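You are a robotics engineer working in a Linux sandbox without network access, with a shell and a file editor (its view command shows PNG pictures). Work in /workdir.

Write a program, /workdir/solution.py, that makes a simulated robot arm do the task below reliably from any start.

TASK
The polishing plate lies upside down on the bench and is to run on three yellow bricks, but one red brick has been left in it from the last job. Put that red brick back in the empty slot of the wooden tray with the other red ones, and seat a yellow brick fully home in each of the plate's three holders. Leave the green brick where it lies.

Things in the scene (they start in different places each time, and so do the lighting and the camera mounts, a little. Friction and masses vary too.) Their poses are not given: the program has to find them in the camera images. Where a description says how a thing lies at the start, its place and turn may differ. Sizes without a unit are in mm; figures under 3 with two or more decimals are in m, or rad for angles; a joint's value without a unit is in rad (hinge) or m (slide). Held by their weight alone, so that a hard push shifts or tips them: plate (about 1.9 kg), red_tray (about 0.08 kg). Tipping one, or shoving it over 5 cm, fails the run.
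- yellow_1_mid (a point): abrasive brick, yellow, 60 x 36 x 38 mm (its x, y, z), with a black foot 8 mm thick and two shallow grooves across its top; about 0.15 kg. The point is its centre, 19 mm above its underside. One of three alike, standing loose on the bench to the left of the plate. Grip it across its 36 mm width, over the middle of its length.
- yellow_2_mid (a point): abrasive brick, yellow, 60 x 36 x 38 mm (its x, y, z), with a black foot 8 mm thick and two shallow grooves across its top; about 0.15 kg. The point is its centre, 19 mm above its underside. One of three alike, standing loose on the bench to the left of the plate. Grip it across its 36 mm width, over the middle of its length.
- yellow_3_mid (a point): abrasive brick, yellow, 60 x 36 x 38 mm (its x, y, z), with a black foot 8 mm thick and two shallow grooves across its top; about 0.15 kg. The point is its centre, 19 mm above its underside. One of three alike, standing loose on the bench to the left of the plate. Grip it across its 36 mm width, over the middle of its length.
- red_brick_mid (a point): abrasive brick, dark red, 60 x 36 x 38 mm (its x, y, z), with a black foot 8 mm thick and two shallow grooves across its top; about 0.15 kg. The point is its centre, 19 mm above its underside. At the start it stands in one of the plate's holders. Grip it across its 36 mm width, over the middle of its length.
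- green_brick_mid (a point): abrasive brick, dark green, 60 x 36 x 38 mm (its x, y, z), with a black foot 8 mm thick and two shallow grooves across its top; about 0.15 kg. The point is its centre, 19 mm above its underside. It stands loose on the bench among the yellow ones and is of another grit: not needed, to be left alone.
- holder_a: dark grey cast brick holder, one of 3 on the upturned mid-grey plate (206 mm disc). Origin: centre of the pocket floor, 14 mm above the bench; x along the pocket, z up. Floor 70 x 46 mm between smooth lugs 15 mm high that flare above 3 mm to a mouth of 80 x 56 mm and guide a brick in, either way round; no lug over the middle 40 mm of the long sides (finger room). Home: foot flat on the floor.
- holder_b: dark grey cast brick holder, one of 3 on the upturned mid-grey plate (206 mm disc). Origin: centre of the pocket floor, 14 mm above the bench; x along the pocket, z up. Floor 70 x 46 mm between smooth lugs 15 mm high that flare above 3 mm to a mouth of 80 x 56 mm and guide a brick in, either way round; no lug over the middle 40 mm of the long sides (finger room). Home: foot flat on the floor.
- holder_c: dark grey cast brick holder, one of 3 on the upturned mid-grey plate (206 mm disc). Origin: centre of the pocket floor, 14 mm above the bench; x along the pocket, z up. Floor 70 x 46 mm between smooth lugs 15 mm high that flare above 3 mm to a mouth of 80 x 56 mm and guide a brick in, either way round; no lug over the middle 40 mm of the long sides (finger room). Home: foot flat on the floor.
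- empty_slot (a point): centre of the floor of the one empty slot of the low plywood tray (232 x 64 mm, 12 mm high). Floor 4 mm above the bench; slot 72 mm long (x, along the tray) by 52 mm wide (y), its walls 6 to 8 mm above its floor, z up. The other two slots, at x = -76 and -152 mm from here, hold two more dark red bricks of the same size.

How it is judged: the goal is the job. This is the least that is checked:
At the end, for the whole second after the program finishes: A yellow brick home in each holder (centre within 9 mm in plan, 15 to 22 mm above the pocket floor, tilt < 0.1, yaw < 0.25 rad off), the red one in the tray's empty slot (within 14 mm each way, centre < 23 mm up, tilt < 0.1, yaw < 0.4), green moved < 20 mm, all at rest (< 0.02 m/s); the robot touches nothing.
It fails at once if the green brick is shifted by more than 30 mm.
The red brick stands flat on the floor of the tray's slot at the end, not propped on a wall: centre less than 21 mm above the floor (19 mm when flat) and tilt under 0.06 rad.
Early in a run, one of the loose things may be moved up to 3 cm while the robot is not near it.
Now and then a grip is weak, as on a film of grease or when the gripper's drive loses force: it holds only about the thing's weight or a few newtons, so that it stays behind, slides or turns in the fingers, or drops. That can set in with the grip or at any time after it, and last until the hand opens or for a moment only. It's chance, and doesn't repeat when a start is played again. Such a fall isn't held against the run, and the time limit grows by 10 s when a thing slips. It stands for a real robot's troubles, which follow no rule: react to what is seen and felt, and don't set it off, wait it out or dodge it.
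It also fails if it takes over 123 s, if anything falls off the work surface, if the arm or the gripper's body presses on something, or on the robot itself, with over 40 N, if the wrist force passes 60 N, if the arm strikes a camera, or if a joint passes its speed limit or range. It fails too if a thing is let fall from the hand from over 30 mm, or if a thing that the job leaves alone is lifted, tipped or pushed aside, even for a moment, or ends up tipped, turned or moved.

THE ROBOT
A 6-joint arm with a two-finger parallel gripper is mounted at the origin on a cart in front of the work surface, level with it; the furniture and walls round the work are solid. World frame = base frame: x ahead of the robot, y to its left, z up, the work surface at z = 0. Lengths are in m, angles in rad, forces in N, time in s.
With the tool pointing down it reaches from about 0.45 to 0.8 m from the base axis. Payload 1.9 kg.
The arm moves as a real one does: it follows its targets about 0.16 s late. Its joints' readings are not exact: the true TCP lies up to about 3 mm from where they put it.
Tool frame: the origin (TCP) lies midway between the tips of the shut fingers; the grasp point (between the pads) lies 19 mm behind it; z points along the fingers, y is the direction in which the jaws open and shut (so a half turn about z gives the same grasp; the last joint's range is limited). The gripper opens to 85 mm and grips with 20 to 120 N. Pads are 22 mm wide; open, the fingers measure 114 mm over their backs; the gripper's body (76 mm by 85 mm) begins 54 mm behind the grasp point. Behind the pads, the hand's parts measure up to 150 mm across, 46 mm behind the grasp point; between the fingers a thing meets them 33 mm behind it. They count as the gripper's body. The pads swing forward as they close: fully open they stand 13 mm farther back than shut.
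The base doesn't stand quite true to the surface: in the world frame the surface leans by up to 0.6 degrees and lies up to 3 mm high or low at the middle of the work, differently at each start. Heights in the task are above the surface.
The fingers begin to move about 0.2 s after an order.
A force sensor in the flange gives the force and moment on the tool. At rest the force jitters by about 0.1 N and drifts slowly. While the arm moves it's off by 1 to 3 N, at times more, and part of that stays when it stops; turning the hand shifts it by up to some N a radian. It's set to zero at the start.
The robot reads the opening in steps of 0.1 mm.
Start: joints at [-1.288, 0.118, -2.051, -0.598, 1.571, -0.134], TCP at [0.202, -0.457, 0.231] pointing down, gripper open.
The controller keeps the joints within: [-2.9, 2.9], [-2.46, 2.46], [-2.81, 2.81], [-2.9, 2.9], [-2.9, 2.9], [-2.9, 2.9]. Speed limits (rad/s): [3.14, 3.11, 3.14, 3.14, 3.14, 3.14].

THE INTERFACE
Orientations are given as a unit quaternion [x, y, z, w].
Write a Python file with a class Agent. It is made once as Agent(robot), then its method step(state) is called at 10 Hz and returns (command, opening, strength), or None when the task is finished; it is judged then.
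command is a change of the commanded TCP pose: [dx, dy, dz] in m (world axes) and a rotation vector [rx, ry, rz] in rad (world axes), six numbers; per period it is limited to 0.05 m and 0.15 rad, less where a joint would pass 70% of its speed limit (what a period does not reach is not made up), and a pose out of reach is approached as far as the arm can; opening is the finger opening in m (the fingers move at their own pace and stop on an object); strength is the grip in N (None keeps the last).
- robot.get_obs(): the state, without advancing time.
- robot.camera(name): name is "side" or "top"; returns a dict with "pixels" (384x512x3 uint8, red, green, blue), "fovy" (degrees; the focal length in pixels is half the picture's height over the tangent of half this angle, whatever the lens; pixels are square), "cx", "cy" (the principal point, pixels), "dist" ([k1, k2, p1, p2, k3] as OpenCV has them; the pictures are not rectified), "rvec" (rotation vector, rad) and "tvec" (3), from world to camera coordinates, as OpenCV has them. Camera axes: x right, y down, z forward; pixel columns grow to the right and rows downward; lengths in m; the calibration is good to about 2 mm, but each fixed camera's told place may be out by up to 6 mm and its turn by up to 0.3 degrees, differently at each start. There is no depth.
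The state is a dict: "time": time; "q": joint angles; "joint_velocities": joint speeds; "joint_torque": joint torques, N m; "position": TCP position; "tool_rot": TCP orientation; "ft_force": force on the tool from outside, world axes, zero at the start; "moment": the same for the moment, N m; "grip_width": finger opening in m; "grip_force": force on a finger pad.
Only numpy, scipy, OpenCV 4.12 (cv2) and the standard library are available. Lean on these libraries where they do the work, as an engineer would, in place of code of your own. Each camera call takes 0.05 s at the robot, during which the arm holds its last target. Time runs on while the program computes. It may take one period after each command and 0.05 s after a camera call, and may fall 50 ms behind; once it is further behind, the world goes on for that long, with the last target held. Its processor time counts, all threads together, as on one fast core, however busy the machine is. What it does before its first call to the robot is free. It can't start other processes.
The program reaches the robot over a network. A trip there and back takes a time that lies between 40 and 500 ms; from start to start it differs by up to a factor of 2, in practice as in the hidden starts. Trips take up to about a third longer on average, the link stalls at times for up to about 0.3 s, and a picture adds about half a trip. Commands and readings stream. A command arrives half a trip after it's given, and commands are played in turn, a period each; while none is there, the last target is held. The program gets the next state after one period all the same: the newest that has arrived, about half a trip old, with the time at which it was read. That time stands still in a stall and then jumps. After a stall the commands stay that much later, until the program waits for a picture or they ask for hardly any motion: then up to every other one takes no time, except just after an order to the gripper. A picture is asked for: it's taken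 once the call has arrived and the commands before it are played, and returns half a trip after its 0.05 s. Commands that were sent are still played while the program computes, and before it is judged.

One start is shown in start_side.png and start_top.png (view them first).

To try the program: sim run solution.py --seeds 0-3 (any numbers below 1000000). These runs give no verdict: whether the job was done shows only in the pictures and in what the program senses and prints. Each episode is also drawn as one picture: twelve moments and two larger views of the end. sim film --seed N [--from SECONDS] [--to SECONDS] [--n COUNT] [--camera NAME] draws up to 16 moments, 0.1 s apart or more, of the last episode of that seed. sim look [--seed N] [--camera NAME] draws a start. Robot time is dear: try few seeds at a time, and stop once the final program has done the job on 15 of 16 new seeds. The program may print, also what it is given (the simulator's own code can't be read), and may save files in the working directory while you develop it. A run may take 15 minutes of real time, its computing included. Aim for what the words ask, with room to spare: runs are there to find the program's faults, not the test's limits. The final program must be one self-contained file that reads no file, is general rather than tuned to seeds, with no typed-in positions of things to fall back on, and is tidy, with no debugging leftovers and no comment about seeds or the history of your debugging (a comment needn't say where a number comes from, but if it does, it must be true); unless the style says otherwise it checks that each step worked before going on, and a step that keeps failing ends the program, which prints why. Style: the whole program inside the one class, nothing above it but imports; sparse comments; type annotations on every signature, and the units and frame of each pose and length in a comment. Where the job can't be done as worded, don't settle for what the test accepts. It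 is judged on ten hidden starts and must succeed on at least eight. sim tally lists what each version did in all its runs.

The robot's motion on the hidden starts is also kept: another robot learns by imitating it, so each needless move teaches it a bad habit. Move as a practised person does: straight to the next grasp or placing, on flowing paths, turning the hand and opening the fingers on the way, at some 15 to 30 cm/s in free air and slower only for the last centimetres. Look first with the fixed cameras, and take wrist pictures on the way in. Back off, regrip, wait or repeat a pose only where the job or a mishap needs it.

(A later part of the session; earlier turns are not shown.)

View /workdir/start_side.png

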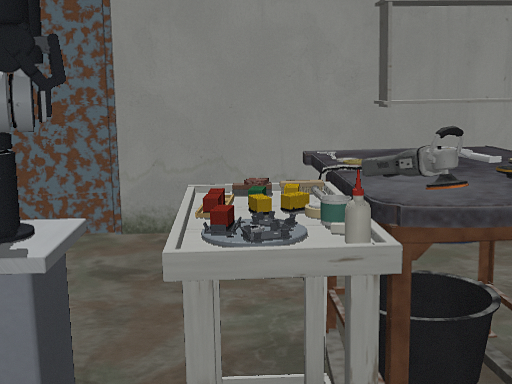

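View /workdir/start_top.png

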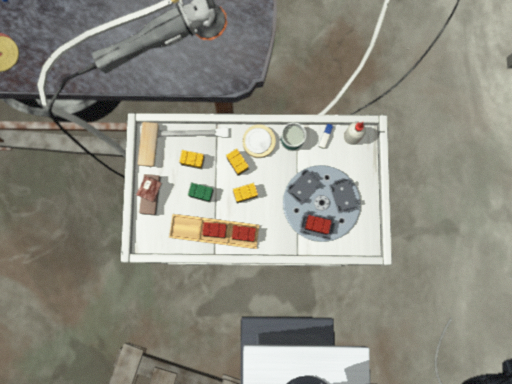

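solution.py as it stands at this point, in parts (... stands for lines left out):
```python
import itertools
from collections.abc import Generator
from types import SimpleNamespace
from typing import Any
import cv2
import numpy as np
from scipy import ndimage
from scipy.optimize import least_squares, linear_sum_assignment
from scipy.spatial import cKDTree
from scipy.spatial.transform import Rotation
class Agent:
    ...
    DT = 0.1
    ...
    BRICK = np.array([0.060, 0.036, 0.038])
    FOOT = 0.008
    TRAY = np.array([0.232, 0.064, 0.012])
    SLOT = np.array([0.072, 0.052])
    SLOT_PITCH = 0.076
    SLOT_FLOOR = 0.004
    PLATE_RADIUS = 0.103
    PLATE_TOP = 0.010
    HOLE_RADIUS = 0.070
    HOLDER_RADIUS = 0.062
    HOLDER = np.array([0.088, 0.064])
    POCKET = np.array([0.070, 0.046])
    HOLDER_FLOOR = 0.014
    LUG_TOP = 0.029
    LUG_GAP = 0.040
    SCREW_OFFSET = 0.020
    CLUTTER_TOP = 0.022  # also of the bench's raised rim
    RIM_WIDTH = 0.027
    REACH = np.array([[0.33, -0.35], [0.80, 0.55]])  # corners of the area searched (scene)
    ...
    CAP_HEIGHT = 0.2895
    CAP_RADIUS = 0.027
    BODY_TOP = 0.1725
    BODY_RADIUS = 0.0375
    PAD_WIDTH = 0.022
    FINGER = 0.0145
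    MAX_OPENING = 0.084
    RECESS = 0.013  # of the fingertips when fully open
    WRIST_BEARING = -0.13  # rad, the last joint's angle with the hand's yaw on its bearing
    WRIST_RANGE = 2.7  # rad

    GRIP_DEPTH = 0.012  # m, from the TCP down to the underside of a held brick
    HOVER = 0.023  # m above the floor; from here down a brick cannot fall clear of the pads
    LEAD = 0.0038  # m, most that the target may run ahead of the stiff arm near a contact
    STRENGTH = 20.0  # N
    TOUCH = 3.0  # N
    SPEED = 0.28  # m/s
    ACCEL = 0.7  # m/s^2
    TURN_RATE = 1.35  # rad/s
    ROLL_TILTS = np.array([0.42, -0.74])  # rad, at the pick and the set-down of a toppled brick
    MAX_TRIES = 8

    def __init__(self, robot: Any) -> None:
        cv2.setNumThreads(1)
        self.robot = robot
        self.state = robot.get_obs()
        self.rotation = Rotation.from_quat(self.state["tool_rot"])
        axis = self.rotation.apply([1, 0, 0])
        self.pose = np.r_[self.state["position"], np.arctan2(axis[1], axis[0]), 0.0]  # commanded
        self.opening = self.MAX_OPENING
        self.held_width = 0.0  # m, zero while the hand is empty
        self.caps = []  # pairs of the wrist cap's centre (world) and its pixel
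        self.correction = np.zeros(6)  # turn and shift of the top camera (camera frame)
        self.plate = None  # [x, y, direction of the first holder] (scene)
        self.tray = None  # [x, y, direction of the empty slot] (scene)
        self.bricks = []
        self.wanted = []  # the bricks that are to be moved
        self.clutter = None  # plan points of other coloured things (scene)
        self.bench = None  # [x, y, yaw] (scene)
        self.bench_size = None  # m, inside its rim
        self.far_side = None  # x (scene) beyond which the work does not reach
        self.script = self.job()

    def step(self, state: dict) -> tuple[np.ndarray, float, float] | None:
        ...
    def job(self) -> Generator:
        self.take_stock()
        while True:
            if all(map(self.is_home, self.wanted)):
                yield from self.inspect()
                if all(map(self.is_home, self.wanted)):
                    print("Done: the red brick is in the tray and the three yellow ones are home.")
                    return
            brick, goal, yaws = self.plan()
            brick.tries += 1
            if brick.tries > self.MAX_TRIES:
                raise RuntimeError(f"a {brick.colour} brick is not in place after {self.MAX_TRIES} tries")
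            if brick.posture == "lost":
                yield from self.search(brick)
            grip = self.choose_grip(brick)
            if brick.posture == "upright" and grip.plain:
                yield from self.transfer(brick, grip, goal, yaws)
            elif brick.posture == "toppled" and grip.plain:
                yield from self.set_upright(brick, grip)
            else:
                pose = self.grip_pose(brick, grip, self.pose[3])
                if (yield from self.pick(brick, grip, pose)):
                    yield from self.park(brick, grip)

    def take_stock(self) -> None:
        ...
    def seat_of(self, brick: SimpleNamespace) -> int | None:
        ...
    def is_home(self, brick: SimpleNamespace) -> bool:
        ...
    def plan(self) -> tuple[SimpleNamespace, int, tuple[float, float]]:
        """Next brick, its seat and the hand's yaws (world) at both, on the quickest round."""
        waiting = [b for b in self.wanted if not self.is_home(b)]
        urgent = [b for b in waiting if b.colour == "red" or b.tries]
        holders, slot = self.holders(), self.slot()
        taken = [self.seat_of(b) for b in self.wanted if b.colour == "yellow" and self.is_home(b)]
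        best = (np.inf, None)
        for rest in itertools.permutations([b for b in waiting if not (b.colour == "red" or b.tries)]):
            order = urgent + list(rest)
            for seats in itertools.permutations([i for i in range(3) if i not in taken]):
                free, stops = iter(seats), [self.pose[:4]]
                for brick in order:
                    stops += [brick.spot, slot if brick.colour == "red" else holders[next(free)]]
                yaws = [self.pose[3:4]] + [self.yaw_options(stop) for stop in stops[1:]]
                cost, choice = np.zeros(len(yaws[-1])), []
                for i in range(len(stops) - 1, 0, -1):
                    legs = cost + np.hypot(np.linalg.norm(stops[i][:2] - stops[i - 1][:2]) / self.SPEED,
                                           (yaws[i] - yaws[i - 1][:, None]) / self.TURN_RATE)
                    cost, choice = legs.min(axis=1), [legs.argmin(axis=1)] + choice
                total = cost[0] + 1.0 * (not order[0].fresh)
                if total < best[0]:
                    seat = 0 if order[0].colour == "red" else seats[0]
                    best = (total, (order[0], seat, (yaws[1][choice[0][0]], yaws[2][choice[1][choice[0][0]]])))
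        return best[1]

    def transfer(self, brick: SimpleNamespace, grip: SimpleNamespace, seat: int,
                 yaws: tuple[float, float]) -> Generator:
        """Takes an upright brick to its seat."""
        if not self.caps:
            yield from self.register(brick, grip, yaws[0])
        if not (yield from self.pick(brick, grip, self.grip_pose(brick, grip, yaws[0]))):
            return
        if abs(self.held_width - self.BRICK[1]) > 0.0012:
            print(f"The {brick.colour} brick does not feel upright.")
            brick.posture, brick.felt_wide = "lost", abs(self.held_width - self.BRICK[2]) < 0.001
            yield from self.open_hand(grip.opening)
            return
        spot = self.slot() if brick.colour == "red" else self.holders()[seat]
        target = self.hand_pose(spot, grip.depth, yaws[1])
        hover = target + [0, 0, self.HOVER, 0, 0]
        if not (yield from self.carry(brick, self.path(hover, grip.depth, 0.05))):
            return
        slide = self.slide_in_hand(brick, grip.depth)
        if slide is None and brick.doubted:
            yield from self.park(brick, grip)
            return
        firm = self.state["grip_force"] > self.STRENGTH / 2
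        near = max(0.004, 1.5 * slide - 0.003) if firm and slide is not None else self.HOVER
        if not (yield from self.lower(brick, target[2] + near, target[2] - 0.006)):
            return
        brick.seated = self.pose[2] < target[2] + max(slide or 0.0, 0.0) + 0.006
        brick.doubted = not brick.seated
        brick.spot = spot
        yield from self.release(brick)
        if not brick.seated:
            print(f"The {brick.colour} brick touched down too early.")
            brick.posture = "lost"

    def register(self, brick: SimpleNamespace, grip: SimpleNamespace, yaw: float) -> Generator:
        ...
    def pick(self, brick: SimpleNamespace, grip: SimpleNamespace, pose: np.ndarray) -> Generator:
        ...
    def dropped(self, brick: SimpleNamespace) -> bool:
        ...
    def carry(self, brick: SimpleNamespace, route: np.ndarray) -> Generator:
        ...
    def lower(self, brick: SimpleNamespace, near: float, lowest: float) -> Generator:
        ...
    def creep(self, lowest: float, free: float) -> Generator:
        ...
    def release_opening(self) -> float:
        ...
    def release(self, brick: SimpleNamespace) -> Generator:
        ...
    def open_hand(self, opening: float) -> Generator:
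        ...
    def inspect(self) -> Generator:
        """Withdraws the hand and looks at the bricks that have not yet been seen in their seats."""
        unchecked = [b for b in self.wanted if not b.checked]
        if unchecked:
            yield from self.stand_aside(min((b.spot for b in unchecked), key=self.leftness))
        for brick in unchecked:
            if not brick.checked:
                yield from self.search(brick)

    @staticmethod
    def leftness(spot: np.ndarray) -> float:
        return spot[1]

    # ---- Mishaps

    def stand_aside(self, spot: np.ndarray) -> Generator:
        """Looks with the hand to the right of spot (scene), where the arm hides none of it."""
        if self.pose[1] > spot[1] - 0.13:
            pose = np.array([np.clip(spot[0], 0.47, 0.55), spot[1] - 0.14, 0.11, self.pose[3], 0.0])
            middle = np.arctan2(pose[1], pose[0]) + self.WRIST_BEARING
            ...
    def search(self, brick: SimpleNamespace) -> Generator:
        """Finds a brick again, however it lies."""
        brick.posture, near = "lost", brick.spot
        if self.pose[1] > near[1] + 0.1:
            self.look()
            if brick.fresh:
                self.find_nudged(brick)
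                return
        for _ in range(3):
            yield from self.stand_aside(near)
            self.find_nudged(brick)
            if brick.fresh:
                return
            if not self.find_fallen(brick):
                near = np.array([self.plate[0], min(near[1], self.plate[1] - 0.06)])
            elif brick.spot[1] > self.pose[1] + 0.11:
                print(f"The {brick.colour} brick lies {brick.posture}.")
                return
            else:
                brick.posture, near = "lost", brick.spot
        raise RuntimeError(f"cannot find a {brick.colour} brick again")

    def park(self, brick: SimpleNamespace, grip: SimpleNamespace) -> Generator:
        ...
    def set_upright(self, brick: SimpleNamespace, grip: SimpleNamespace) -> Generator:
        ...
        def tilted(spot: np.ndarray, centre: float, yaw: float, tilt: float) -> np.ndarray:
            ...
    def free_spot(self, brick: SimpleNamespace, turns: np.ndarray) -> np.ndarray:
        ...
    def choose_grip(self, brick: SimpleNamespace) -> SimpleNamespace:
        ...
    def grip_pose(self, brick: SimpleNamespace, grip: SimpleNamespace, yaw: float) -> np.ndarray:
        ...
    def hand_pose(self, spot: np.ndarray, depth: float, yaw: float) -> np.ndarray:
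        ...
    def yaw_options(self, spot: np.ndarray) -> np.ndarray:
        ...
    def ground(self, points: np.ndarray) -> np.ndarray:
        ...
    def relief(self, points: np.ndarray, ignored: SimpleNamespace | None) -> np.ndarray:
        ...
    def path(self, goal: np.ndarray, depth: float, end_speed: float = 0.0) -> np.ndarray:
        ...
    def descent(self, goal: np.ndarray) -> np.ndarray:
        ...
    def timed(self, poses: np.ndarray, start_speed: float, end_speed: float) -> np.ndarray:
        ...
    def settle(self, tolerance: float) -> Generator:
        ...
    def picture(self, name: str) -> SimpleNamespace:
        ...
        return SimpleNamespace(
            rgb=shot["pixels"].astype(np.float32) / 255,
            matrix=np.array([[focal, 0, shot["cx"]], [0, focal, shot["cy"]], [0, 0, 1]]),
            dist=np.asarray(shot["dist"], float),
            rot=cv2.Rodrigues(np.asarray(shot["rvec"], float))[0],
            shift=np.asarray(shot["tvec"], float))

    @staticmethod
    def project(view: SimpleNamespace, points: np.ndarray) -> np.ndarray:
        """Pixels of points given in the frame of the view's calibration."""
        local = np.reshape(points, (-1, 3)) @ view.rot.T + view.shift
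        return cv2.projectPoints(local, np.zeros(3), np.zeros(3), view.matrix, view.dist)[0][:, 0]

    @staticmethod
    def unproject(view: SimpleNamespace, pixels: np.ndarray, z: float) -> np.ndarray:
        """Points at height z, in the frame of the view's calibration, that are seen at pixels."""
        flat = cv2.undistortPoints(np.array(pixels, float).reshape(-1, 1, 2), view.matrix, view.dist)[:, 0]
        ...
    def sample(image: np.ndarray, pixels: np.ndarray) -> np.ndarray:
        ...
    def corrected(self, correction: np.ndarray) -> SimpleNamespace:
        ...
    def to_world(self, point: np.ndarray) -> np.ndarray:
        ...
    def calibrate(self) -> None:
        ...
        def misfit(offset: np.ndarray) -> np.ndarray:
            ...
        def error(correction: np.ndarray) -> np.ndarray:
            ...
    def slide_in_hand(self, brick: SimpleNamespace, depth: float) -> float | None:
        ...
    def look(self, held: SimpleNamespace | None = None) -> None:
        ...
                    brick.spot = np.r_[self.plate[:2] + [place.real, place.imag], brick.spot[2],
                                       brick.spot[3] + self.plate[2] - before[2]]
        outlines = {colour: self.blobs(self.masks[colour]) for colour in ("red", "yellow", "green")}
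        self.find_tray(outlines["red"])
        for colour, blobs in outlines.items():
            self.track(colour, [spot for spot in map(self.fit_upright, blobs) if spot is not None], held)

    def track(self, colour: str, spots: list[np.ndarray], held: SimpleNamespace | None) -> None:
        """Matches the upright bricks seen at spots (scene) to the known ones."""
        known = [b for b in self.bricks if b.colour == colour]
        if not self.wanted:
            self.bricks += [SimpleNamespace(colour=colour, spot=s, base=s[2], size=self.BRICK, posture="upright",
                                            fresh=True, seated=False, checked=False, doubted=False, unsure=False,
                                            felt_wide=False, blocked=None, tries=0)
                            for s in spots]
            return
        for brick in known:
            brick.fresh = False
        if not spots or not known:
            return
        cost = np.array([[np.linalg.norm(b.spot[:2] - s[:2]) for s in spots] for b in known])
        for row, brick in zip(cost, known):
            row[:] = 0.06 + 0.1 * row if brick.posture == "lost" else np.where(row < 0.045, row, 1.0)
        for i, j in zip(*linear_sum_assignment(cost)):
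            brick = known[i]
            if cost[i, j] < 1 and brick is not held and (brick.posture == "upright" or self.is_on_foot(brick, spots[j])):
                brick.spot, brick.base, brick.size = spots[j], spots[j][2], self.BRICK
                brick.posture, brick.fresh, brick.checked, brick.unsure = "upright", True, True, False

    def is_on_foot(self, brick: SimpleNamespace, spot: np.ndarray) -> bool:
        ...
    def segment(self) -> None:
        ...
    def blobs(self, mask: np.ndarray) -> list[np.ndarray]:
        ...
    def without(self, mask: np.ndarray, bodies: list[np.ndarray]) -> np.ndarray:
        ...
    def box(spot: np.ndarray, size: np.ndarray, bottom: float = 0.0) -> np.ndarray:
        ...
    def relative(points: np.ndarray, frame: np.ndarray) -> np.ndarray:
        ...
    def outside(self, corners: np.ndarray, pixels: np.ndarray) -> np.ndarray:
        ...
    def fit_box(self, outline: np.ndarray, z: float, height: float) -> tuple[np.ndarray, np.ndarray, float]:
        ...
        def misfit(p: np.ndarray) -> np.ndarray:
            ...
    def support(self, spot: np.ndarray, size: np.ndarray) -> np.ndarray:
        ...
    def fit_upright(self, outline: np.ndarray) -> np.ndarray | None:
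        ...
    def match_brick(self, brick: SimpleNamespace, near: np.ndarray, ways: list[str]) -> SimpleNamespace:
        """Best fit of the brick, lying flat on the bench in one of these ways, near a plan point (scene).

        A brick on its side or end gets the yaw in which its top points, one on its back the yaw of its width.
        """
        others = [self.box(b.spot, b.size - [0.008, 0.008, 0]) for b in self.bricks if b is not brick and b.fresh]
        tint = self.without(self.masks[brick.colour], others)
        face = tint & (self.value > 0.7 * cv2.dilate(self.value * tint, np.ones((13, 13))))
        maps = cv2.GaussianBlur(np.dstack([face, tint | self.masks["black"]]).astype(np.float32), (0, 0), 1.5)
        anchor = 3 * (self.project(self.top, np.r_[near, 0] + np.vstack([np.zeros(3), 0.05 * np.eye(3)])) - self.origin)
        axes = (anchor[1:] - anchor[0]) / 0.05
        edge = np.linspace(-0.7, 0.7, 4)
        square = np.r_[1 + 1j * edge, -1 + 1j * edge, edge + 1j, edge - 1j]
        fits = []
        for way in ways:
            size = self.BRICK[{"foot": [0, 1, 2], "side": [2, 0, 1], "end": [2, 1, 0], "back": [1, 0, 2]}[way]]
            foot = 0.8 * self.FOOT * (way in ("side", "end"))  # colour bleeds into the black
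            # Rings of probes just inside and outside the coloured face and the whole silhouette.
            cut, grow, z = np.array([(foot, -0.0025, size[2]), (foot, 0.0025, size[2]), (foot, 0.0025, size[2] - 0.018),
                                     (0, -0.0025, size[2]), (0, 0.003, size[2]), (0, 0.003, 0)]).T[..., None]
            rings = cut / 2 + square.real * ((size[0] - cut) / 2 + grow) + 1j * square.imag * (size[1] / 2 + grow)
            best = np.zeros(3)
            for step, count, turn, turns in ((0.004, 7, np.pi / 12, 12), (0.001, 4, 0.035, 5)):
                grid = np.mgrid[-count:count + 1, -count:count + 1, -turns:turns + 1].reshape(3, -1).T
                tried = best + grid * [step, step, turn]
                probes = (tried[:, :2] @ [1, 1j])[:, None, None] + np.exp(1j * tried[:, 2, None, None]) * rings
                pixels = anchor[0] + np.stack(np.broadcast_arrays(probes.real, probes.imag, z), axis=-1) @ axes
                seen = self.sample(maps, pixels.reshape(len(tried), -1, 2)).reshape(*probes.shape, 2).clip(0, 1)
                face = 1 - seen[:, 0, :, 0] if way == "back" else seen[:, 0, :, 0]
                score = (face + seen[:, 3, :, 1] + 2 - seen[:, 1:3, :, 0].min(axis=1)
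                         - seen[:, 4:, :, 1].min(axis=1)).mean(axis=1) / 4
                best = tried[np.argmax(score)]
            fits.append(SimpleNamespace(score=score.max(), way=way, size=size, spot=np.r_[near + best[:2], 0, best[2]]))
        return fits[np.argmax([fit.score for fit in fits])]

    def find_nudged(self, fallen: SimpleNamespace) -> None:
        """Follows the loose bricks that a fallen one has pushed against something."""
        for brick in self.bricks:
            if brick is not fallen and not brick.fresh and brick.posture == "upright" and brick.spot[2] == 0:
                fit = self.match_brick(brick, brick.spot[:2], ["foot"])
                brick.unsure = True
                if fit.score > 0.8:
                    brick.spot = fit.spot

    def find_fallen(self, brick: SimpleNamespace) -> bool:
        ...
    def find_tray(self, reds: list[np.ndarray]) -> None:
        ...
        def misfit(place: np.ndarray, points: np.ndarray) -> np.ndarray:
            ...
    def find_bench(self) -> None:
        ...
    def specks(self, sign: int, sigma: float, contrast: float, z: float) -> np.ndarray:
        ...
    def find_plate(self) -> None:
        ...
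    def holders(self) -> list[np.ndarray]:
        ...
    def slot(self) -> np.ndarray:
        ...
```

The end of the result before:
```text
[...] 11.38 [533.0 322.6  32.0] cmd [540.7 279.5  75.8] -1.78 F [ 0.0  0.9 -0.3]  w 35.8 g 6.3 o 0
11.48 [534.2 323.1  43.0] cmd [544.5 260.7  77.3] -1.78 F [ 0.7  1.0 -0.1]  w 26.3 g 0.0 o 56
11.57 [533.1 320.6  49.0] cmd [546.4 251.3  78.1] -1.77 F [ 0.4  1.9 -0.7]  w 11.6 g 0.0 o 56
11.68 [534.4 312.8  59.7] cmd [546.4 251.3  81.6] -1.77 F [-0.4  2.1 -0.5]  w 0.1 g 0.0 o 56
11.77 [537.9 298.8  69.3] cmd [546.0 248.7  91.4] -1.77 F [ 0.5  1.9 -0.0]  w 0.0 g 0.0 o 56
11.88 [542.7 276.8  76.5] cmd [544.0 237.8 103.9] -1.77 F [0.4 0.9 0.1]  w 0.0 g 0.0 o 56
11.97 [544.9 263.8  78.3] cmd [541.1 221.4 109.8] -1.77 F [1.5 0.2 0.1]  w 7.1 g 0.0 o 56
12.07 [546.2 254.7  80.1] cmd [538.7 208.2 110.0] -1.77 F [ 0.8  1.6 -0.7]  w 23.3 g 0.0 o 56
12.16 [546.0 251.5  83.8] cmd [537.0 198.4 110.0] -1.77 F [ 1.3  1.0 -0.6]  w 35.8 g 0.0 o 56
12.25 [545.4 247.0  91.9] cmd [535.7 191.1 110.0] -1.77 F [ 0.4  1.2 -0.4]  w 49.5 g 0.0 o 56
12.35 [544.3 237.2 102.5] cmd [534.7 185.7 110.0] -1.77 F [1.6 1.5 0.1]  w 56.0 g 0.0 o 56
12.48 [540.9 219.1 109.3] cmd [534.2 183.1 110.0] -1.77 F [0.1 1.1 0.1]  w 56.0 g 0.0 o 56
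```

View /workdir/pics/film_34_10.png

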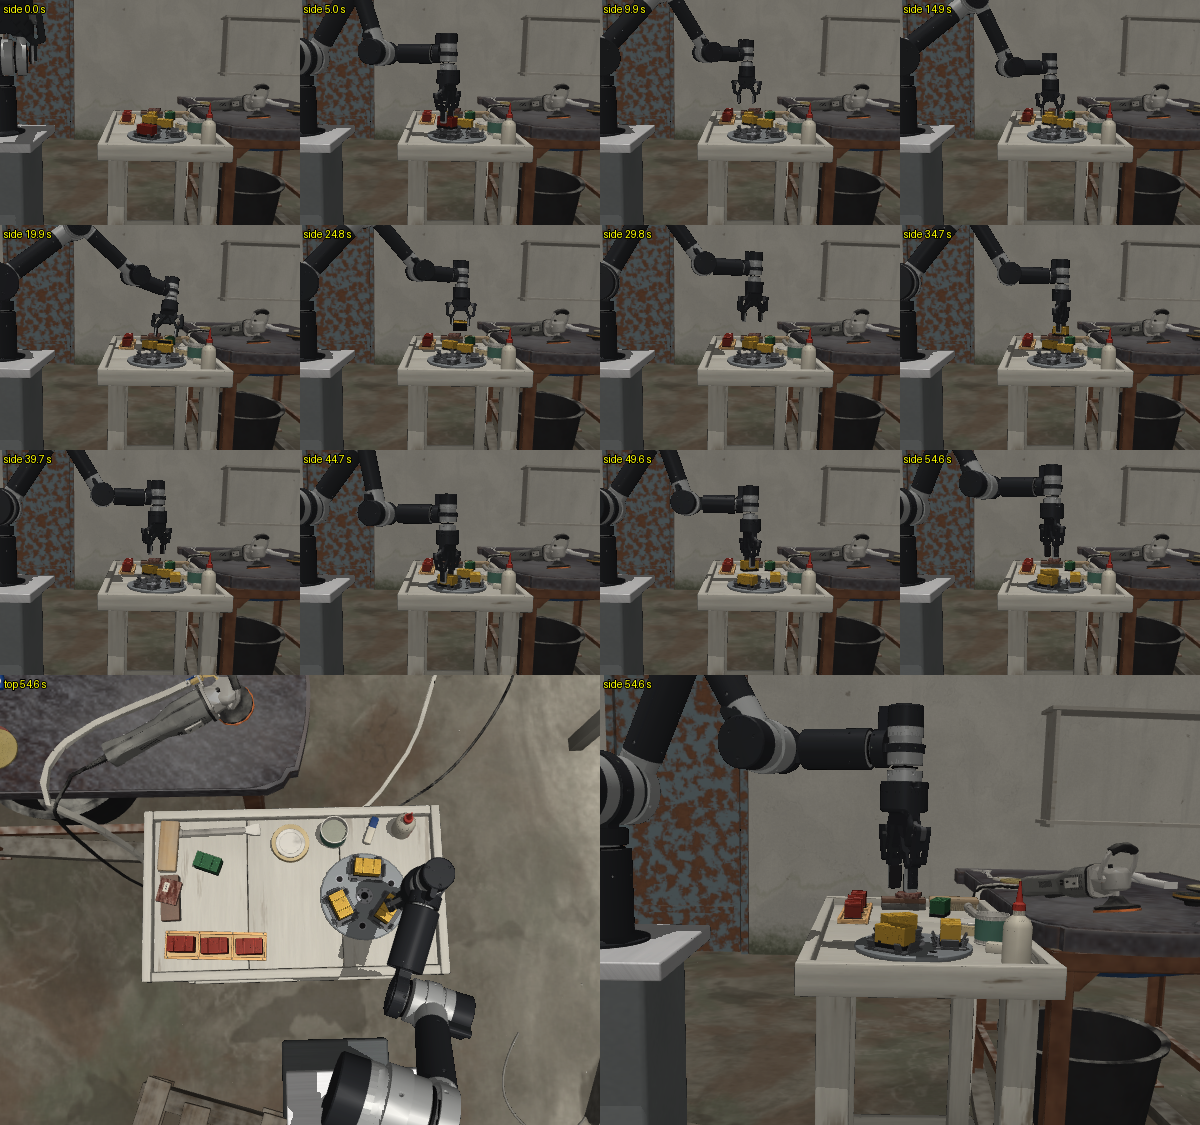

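```bash
cd /workdir; python3 - <<'E'
import re
s=open('solution.py').read()
def rep(a,b):
    global s
    assert s.count(a)==1,a
    s=s.replace(a,b)
rep("self.pose[2] < target[2] + max(slide or 0.0, 0.0) + 0.006","self.pose[2] < target[2] + max((slide or 0.0) + 0.004, 0.0065)")
rep("TOUCH = 3.0","TOUCH = 4.0")
rep('''            yield from self.stand_aside(min((b.spot for b in unchecked), key=self.leftness))''','''            yield from self.stand_aside(unchecked[np.argmin([b.spot[1] for b in unchecked])].spot)''')
rep('''    @staticmethod
    def leftness(spot: np.ndarray) -> float:
        return spot[1]

''','')
rep('''            if brick.posture == "lost":
                yield from self.search''','''            if brick.posture == "lost" or (brick.missed >= 4 and not brick.unsure):
                yield from self.search''')
rep("total = cost[0] + 1.0 * (not order[0].fresh)","total = cost[0] + order[0].missed")
rep("            brick.fresh = False\n","            brick.missed += 1\n")
rep('''brick.posture, brick.fresh, brick.checked, brick.unsure = "upright", True, True, False''','''brick.posture, brick.missed, brick.checked, brick.unsure = "upright", 0, True, False''')
i=s.index("            self.bricks += [Simple"); j=s.index("            return\n",i)
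s=s[:i]+"            self.bricks += [self.new_brick(colour, spot) for spot in spots]\n"+s[j:]
rep("    def track(",'''    def new_brick(self, colour: str, spot: np.ndarray) -> SimpleNamespace:
        return SimpleNamespace(
            colour=colour,
            spot=spot,
            size=self.BRICK,  # m, as it lies: along the spot's yaw, across it and up
            base=spot[2],  # m, the lowest that it can reach down to (scene)
            posture="upright",  # or "toppled" (flat on another face), "askew" or "lost"
            missed=0,  # top pictures since it was last seen upright and clear
            unsure=False,  # its spot is rough, so the fingers feel their way down
            blocked=None,  # the turn of a grip that has just failed
            felt_wide=False,  # it measured 38 mm across, so it lies on its side
            seated=False,  # the hand set it down at the height of the floor
            doubted=False,  # the last set-down was too high
            checked=False,  # seen since the hand let go of it
            tries=0)

    def track(''')
s=s.replace("not brick.fresh","brick.missed").replace("if brick.fresh:","if not brick.missed:").replace("and b.fresh]","and not b.missed]")
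assert 'fresh' not in s.replace('afresh','')
rep("        self.bricks = []\n        self.wanted","""        self.top = None  # the latest top picture with its told calibration
        self.masks, self.value = {}, None  # its colour masks and brightness, cropped and enlarged
        self.origin = None  # pixel of the crop's corner
        self.vivid = None  # saturation of the red bricks
        self.bricks = []
        self.wanted""")
open('solution.py','w').write(s)
E
sed -i 's/if b.fresh)/if not b.missed)/' devtail.py; awk 'length>120{print FILENAME": "FNR": "length}' solution.py; sed -n 1,470p solution.py
```

```text
solution.py: 751: 121
solution.py: 825: 122
solution.py: 826: 122
solution.py: 928: 124
import itertools
from collections.abc import Generator
from types import SimpleNamespace
from typing import Any

import cv2
import numpy as np
from scipy import ndimage
from scipy.optimize import least_squares, linear_sum_assignment
from scipy.spatial import cKDTree
from scipy.spatial.transform import Rotation


class Agent:
    """Swaps the red brick in the polishing plate for three yellow ones.

    Lengths are in m, angles in rad, forces in N and times in s. There are two frames:
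      world: the robot's base frame, in which the hand is commanded;
      scene: the world as the top camera's told calibration has it, z above the bench.
    A pose is [x, y, z, yaw, tilt] of the TCP (world): pointing down, the pads' width
    along yaw, then tilted about the jaw axis.
    A spot is [x, y, z, yaw] of the middle of a brick's underside (scene).
    The job is a generator that yields one pose per control period.
    """

    DT = 0.1

    # Parts, m, each in its own frame.
    BRICK = np.array([0.060, 0.036, 0.038])
    FOOT = 0.008
    TRAY = np.array([0.232, 0.064, 0.012])
    SLOT = np.array([0.072, 0.052])
    SLOT_PITCH = 0.076
    SLOT_FLOOR = 0.004
    PLATE_RADIUS = 0.103
    PLATE_TOP = 0.010
    HOLE_RADIUS = 0.070
    HOLDER_RADIUS = 0.062
    HOLDER = np.array([0.088, 0.064])
    POCKET = np.array([0.070, 0.046])
    HOLDER_FLOOR = 0.014
    LUG_TOP = 0.029
    LUG_GAP = 0.040
    SCREW_OFFSET = 0.020
    CLUTTER_TOP = 0.022  # also of the bench's raised rim
    RIM_WIDTH = 0.027
    REACH = np.array([[0.33, -0.35], [0.80, 0.55]])  # corners of the area searched (scene)

    # The hand, m; heights are behind the TCP on the tool axis.
    CAP_HEIGHT = 0.2895
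    CAP_RADIUS = 0.027
    BODY_TOP = 0.1725
    BODY_RADIUS = 0.0375
    PAD_WIDTH = 0.022
    FINGER = 0.0145
    MAX_OPENING = 0.084
    RECESS = 0.013  # of the fingertips when fully open
    WRIST_BEARING = -0.13  # rad, the last joint's angle with the hand's yaw on its bearing
    WRIST_RANGE = 2.7  # rad

    GRIP_DEPTH = 0.012  # m, from the TCP down to the underside of a held brick
    HOVER = 0.023  # m above the floor; from here down a brick cannot fall clear of the pads
    LEAD = 0.0038  # m, most that the target may run ahead of the stiff arm near a contact
    STRENGTH = 20.0  # N
    TOUCH = 4.0  # N
    SPEED = 0.28  # m/s
    ACCEL = 0.7  # m/s^2
    TURN_RATE = 1.35  # rad/s
    ROLL_TILTS = np.array([0.42, -0.74])  # rad, at the pick and the set-down of a toppled brick
    MAX_TRIES = 8

    def __init__(self, robot: Any) -> None:
        cv2.setNumThreads(1)
        self.robot = robot
        self.state = robot.get_obs()
        self.rotation = Rotation.from_quat(self.state["tool_rot"])
        axis = self.rotation.apply([1, 0, 0])
        self.pose = np.r_[self.state["position"], np.arctan2(axis[1], axis[0]), 0.0]  # commanded
        self.opening = self.MAX_OPENING
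        self.held_width = 0.0  # m, zero while the hand is empty
        self.caps = []  # pairs of the wrist cap's centre (world) and its pixel
        self.correction = np.zeros(6)  # turn and shift of the top camera (camera frame)
        self.plate = None  # [x, y, direction of the first holder] (scene)
        self.tray = None  # [x, y, direction of the empty slot] (scene)
        self.top = None  # the latest top picture with its told calibration
        self.masks, self.value = {}, None  # its colour masks and brightness, cropped and enlarged
        self.origin = None  # pixel of the crop's corner
        self.vivid = None  # saturation of the red bricks
        self.bricks = []
        self.wanted = []  # the bricks that are to be moved
        self.clutter = None  # plan points of other coloured things (scene)
        self.bench = None  # [x, y, yaw] (scene)
        self.bench_size = None  # m, inside its rim
        self.far_side = None  # x (scene) beyond which the work does not reach
        self.script = self.job()

    def step(self, state: dict) -> tuple[np.ndarray, float, float] | None:
        self.state = state
        try:
            pose = next(self.script)
        except StopIteration:
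            return None
        except RuntimeError as error:
            print(f"Stopped: {error}.")
            return None
        rotation = Rotation.from_euler("xyz", [np.pi, pose[4], pose[3]])
        command = np.r_[pose[:3] - self.pose[:3], (rotation * self.rotation.inv()).as_rotvec()]
        self.pose, self.rotation = np.array(pose), rotation
        return command, self.opening, self.STRENGTH

    # ---- The job

    def job(self) -> Generator:
        self.take_stock()
        while True:
            if all(map(self.is_home, self.wanted)):
                yield from self.inspect()
                if all(map(self.is_home, self.wanted)):
                    print("Done: the red brick is in the tray and the three yellow ones are home.")
                    return
            brick, goal, yaws = self.plan()
            brick.tries += 1
            if brick.tries > self.MAX_TRIES:
                raise RuntimeError(f"a {brick.colour} brick is not in place after {self.MAX_TRIES} tries")
            if brick.posture == "lost" or (brick.missed >= 4 and not brick.unsure):
                yield from self.search(brick)
            grip = self.choose_grip(brick)
            if brick.posture == "upright" and grip.plain:
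                yield from self.transfer(brick, grip, goal, yaws)
            elif brick.posture == "toppled" and grip.plain:
                yield from self.set_upright(brick, grip)
            else:
                pose = self.grip_pose(brick, grip, self.pose[3])
                if (yield from self.pick(brick, grip, pose)):
                    yield from self.park(brick, grip)

    def take_stock(self) -> None:
        for _ in range(3):
            self.bricks, self.plate, self.tray = [], None, None
            self.look()
            yellow = [b for b in self.bricks if b.colour == "yellow"]
            red = [b for b in self.bricks if b.colour == "red" and b.spot[2] == self.HOLDER_FLOOR]
            if self.tray is not None and len(yellow) == 3 and len(red) == 1:
                break
        else:
            raise RuntimeError("cannot find the tray, the plate with a red brick and three yellow bricks")
        self.wanted = red + yellow
        things = [self.box(b.spot, b.size) for b in self.bricks] + [self.box(np.insert(self.tray, 2, 0), self.TRAY)]
        self.far_side = max(b.spot[0] for b in self.bricks)
        self.find_bench()
        pixels = np.argwhere(self.without(self.masks["warm"], things)[::3, ::3])[:, ::-1] + self.origin
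        self.clutter = cKDTree(self.unproject(self.top, np.vstack([pixels, [0, 0]]), self.CLUTTER_TOP)[:, :2])

    def seat_of(self, brick: SimpleNamespace) -> int | None:
        """Index of the holder, or 0 for the slot, in which the brick stands."""
        for index, seat in enumerate([self.slot()] if brick.colour == "red" else self.holders()):
            play = ((self.SLOT if brick.colour == "red" else self.POCKET) - self.BRICK[:2]) / 2
            inside = np.all(abs(self.relative(brick.spot, seat)) < play + 0.0025)
            if inside and abs(np.sin(brick.spot[3] - seat[3])) < 0.2:
                return index
        return None

    def is_home(self, brick: SimpleNamespace) -> bool:
        return brick.seated and brick.posture == "upright" and self.seat_of(brick) is not None

    def plan(self) -> tuple[SimpleNamespace, int, tuple[float, float]]:
        """Next brick, its seat and the hand's yaws (world) at both, on the quickest round."""
        waiting = [b for b in self.wanted if not self.is_home(b)]
        urgent = [b for b in waiting if b.colour == "red" or b.tries]
        holders, slot = self.holders(), self.slot()
        taken = [self.seat_of(b) for b in self.wanted if b.colour == "yellow" and self.is_home(b)]
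        best = (np.inf, None)
        for rest in itertools.permutations([b for b in waiting if not (b.colour == "red" or b.tries)]):
            order = urgent + list(rest)
            for seats in itertools.permutations([i for i in range(3) if i not in taken]):
                free, stops = iter(seats), [self.pose[:4]]
                for brick in order:
                    stops += [brick.spot, slot if brick.colour == "red" else holders[next(free)]]
                yaws = [self.pose[3:4]] + [self.yaw_options(stop) for stop in stops[1:]]
                cost, choice = np.zeros(len(yaws[-1])), []
                for i in range(len(stops) - 1, 0, -1):
                    legs = cost + np.hypot(np.linalg.norm(stops[i][:2] - stops[i - 1][:2]) / self.SPEED,
                                           (yaws[i] - yaws[i - 1][:, None]) / self.TURN_RATE)
                    cost, choice = legs.min(axis=1), [legs.argmin(axis=1)] + choice
                total = cost[0] + order[0].missed
                if total < best[0]:
                    seat = 0 if order[0].colour == "red" else seats[0]
                    best = (total, (order[0], seat, (yaws[1][choice[0][0]], yaws[2][choice[1][choice[0][0]]])))
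        return best[1]

    def transfer(self, brick: SimpleNamespace, grip: SimpleNamespace, seat: int,
                 yaws: tuple[float, float]) -> Generator:
        """Takes an upright brick to its seat."""
        if not self.caps:
            yield from self.register(brick, grip, yaws[0])
        if not (yield from self.pick(brick, grip, self.grip_pose(brick, grip, yaws[0]))):
            return
        if abs(self.held_width - self.BRICK[1]) > 0.0012:
            print(f"The {brick.colour} brick does not feel upright.")
            brick.posture, brick.felt_wide = "lost", abs(self.held_width - self.BRICK[2]) < 0.001
            yield from self.open_hand(grip.opening)
            return
        spot = self.slot() if brick.colour == "red" else self.holders()[seat]
        target = self.hand_pose(spot, grip.depth, yaws[1])
        hover = target + [0, 0, self.HOVER, 0, 0]
        if not (yield from self.carry(brick, self.path(hover, grip.depth, 0.05))):
            return
        slide = self.slide_in_hand(brick, grip.depth)
        if slide is None and brick.doubted:
            yield from self.park(brick, grip)
            return
        firm = self.state["grip_force"] > self.STRENGTH / 2
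        near = max(0.004, 1.5 * slide - 0.003) if firm and slide is not None else self.HOVER
        if not (yield from self.lower(brick, target[2] + near, target[2] - 0.006)):
            return
        brick.seated = self.pose[2] < target[2] + max((slide or 0.0) + 0.004, 0.0065)
        brick.doubted = not brick.seated
        brick.spot = spot
        yield from self.release(brick)
        if not brick.seated:
            print(f"The {brick.colour} brick touched down too early.")
            brick.posture = "lost"

    def register(self, brick: SimpleNamespace, grip: SimpleNamespace, yaw: float) -> Generator:
        """Glances at the hand on its way down to the first brick, to learn the camera's error."""
        self.opening = grip.opening
        for aside in (0.0, 0.05, 0.12):
            hover = self.grip_pose(brick, grip, yaw) + [0, -aside, 0.042, 0, 0]
            yield from self.path(hover, self.GRIP_DEPTH)
            yield from self.settle(0.012)
            self.look()
            if self.caps:
                return
        raise RuntimeError("cannot find the wrist in the top picture")

    def pick(self, brick: SimpleNamespace, grip: SimpleNamespace, pose: np.ndarray) -> Generator:
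        """Grips the brick at pose (world) and returns whether it is held."""
        self.opening = grip.opening
        above = pose.copy()
        if brick.unsure:
            around = brick.spot[:2] + np.mgrid[-6:7, -6:7].reshape(2, -1).T * 0.01
            above[2] = self.relief(around, None).max() + 0.008 * (brick.posture == "askew")
        offset = self.pose - above
        if offset[2] > 0 and np.linalg.norm(offset[:2]) < 0.02 and abs(offset[3]) < 0.2:
            route = self.descent(above)
        else:
            route = self.path(above, self.GRIP_DEPTH)
        blocked = False
        for point in [*route, above]:
            yield point
            blocked = self.state["ft_force"][2] > 12 and self.state["position"][2] < above[2] + 0.05
            if blocked:
                yield np.r_[self.pose[:2], self.state["position"][2], self.pose[3:]]
                break
        if brick.unsure and not blocked:
            yield from self.creep(pose[2], self.state["ft_force"][2])
            blocked = self.pose[2] > pose[2] + 0.008
        if blocked:
            print(f"The fingers met something on the way to a {brick.colour} brick.")
            brick.posture, brick.blocked = "lost", grip.turn
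            return False
        brick.blocked = None
        brick.seated = False
        for attempt in range(2):
            self.opening = 0.0
            yield self.pose
            if attempt == 0:
                self.look(brick)
            for _ in range(12):
                if self.state["grip_force"] > self.STRENGTH / 2 or self.state["grip_width"] < 0.025:
                    break
                yield self.pose
            if self.state["grip_width"] < 0.025:
                break
            if self.state["grip_force"] > self.STRENGTH / 2:
                self.held_width = self.state["grip_width"]
                return True
            print(f"The grip on a {brick.colour} brick is weak.")
            yield from self.open_hand(grip.opening)
        print(f"No hold on a {brick.colour} brick.")
        yield from self.open_hand(grip.opening)
        brick.posture = "lost"
        return False

    def dropped(self, brick: SimpleNamespace) -> bool:
        """Notes whether the brick has left the fingers, and if so opens them."""
        if self.state["grip_width"] > min(self.held_width, self.BRICK[1]) - 0.004:
            return False
        print(f"A {brick.colour} brick slipped out at {self.state['time']:.1f} s.")
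        brick.posture, brick.felt_wide = "lost", False
        brick.spot = np.r_[self.state["position"][:2], 0.0, self.pose[3]]
        self.held_width, self.opening = 0.0, self.BRICK[1] + 0.02
        return True

    def carry(self, brick: SimpleNamespace, route: np.ndarray) -> Generator:
        """Follows the poses (world) and returns whether the brick is still held."""
        for point in route:
            stride = point - self.pose
            if self.dropped(brick):
                stride[2] = max(stride[2], self.state["position"][2] - self.pose[2], 0.0)
                for share in (0.7, 0.35):
                    yield self.pose + share * stride
                return False
            yield point
        return True

    def lower(self, brick: SimpleNamespace, near: float, lowest: float) -> Generator:
        """Sinks to TCP height near (world), feels on for the floor, and returns whether still held."""
        free = self.state["ft_force"][2]
        if near < self.pose[2] - 0.001:
            if not (yield from self.carry(brick, self.descent(np.r_[self.pose[:2], near, self.pose[3:]]))):
                return False
        for point in self.creep(lowest, free):
            if self.dropped(brick):
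                return False
            yield point
        return True

    def creep(self, lowest: float, free: float) -> Generator:
        """Sinks until the upward force exceeds free by a touch, or to TCP height lowest (world)."""
        for _ in range(100):
            height = self.state["position"][2]
            if self.state["ft_force"][2] - free > self.TOUCH:
                if self.held_width:
                    self.opening = self.release_opening()
                yield np.r_[self.pose[:2], height + 0.002 * (not self.held_width), self.pose[3:]]
                return
            if self.pose[2] <= lowest:
                return
            sink = np.clip(self.pose[2] - height + self.LEAD, 0.0001, 0.0014)
            yield self.pose - [0, 0, sink, 0, 0]

    def release_opening(self) -> float:
        return min(self.held_width + 0.014, self.MAX_OPENING)

    def release(self, brick: SimpleNamespace) -> Generator:
        if self.opening == 0.0:
            self.opening = self.release_opening()
            yield self.pose
        brick.checked = brick.felt_wide = False
        self.look(brick)
        yield from self.open_hand(self.opening)

    def open_hand(self, opening: float) -> Generator:
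        self.opening, self.held_width = opening, 0.0
        for _ in range(20):
            if self.state["grip_width"] > opening - 0.011 and self.state["grip_force"] < 1:
                return
            yield self.pose
        raise RuntimeError("the fingers do not open")

    def inspect(self) -> Generator:
        """Withdraws the hand and looks at the bricks that have not yet been seen in their seats."""
        unchecked = [b for b in self.wanted if not b.checked]
        if unchecked:
            yield from self.stand_aside(unchecked[np.argmin([b.spot[1] for b in unchecked])].spot)
        for brick in unchecked:
            if not brick.checked:
                yield from self.search(brick)

    # ---- Mishaps

    def stand_aside(self, spot: np.ndarray) -> Generator:
        """Looks with the hand to the right of spot (scene), where the arm hides none of it."""
        if self.pose[1] > spot[1] - 0.13:
            pose = np.array([np.clip(spot[0], 0.47, 0.55), spot[1] - 0.14, 0.11, self.pose[3], 0.0])
            middle = np.arctan2(pose[1], pose[0]) + self.WRIST_BEARING
            pose[3] = np.clip(pose[3], middle - self.WRIST_RANGE, middle + self.WRIST_RANGE)
            yield from self.path(pose, self.GRIP_DEPTH)
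            yield from self.settle(0.015)
        self.look()

    def search(self, brick: SimpleNamespace) -> Generator:
        """Finds a brick again, however it lies."""
        brick.posture, near = "lost", brick.spot
        if self.pose[1] > near[1] + 0.1:
            self.look()
            if not brick.missed:
                self.find_nudged(brick)
                return
        for _ in range(3):
            yield from self.stand_aside(near)
            self.find_nudged(brick)
            if not brick.missed:
                return
            if not self.find_fallen(brick):
                near = np.array([self.plate[0], min(near[1], self.plate[1] - 0.06)])
            elif brick.spot[1] > self.pose[1] + 0.11:
                print(f"The {brick.colour} brick lies {brick.posture}.")
                return
            else:
                brick.posture, near = "lost", brick.spot
        raise RuntimeError(f"cannot find a {brick.colour} brick again")

    def park(self, brick: SimpleNamespace, grip: SimpleNamespace) -> Generator:
        """Puts the held brick on free bench, where it settles flat and can be gripped afresh."""
        spot = self.free_spot(brick, np.arange(6) * np.pi / 6)
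        depth = max(grip.depth, self.GRIP_DEPTH) + 0.022
        if (yield from self.carry(brick, self.path(self.hand_pose(spot, depth, self.pose[3]), depth))):
            if (yield from self.lower(brick, depth, 0.005)):
                brick.spot, brick.posture, brick.doubted = spot, "lost", False
                yield from self.release(brick)

    def set_upright(self, brick: SimpleNamespace, grip: SimpleNamespace) -> Generator:
        """Rolls a toppled brick about the jaw axis until it falls onto its foot."""
        reach = 0.010  # m, from the brick's centre on to the TCP

        def tilted(spot: np.ndarray, centre: float, yaw: float, tilt: float) -> np.ndarray:
            pose = self.hand_pose(spot, centre - reach * np.cos(tilt), yaw)
            pose[:2] -= reach * np.sin(tilt) * np.array([np.cos(pose[3]), np.sin(pose[3])])
            pose[4] = tilt
            return pose

        yaw = self.hand_pose(brick.spot, 0.0, self.pose[3])[3]
        first, second = self.ROLL_TILTS * np.sign(np.cos(yaw - brick.spot[3]))
        if not (yield from self.pick(brick, grip, tilted(brick.spot, brick.size[2] / 2, yaw, first))):
            return
        if abs(self.held_width - brick.size[1]) > 0.0014:
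            yield from self.open_hand(grip.opening)
            brick.posture, brick.blocked = "lost", grip.turn
            return
        rest = np.pi / 2 - abs(second - first)
        centre = (brick.size[0] * np.cos(rest) + brick.size[2] * np.sin(rest)) / 2
        spot = self.free_spot(brick, np.array([np.pi / 2]))
        yaws = self.yaw_options(spot)
        body = np.sign(second) * np.linspace(0.05, 0.11, 7)[:, None] + 1j * np.linspace(-0.07, 0.07, 9)
        body = spot[:2] @ [1, 1j] + np.outer(np.exp(1j * yaws), body)
        crowded = self.relief(np.stack([body.real, body.imag], axis=-1), brick).max(axis=1) > 0.04
        pose = tilted(spot, centre + 0.008, yaws[np.argmin(10 * crowded + abs(yaws - yaw))], second)
        if (yield from self.carry(brick, self.path(pose, 0.025))):
            yield from self.settle(0.005)
            if (yield from self.lower(brick, pose[2], pose[2] - 0.014)):
                brick.spot, brick.posture = spot, "lost"
                yield from self.release(brick)

    def free_spot(self, brick: SimpleNamespace, turns: np.ndarray) -> np.ndarray:
        """Roomy spot (scene) near the hand for the brick, its yaw one of turns off its bearing."""
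        cell = 0.004
        grid = np.stack(np.meshgrid(*(np.arange(*span, cell) for span in self.REACH.T), indexing="ij"), axis=-1)
        room = cell * ndimage.distance_transform_edt(self.relief(grid, brick) == 0)
        points = grid[::2, ::2].reshape(-1, 2)
        points = points[(points[:, 0] < self.far_side - 0.03) & (np.linalg.norm(points, axis=1) > 0.47)]
        shape = np.array([-0.028 - 0.016j, -0.028 + 0.016j, 0.028 - 0.016j, 0.028 + 0.016j, 0, -0.05j, 0.05j])
        yaws = np.arctan2(points[:, 1], points[:, 0])[:, None] + turns
        probes = (points @ [1, 1j])[:, None, None] + np.exp(1j * yaws)[..., None] * shape
        cells = (np.array([probes.real, probes.imag]) - self.REACH[0][:, None, None, None]) / cell
        clearance = ndimage.map_coordinates(room, cells, order=1).min(axis=2)
        effort = np.linalg.norm(points - self.pose[:2], axis=1)[:, None] + 0.05 * abs(np.sin(yaws - self.pose[3]))
        i, j = np.unravel_index(np.argmax(np.minimum(clearance, 0.03) - 0.04 * effort), clearance.shape)
        return np.r_[points[i], 0.0, yaws[i, j]]

    # ---- Grips

    def choose_grip(self, brick: SimpleNamespace) -> SimpleNamespace:
        """Most central grip with room for the fingers; plain if it is the usual one across the width."""
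        default = brick.spot[2] + self.GRIP_DEPTH
        best = None
        for turn, shift, gap in itertools.product((0, 1), (0.0, -0.01, 0.01, -0.018, 0.018), (0.020, 0.014, 0.010)):
            length, width = brick.size[turn], brick.size[1 - turn]
            opening = min(width + gap + 0.008 * (brick.posture == "askew"), self.MAX_OPENING)
            if abs(shift) > length / 3 or opening < width + 0.008:
                continue
            yaw = brick.spot[3] + turn * np.pi / 2
            across = np.linspace(width / 2 + 0.003, opening / 2 + self.FINGER + 0.002, 7)
            pads = shift + np.linspace(-1, 1, 5)[:, None] * (self.PAD_WIDTH / 2 + 0.002) + 1j * np.r_[across, -across]
            pads = brick.spot[:2] @ [1, 1j] + pads * np.exp(1j * yaw)
            tips = self.RECESS * (width / self.MAX_OPENING) ** 2
            height = max(default, self.relief(np.stack([pads.real, pads.imag], axis=-1), brick).max() + 0.002 - tips)
            cost = 3 * (height - default) + abs(shift) + 0.2 * (0.02 - gap) + 0.04 * turn + (turn == brick.blocked)
            if height + tips < brick.spot[2] + brick.size[2] - 0.010 and (best is None or cost < best.cost):
```

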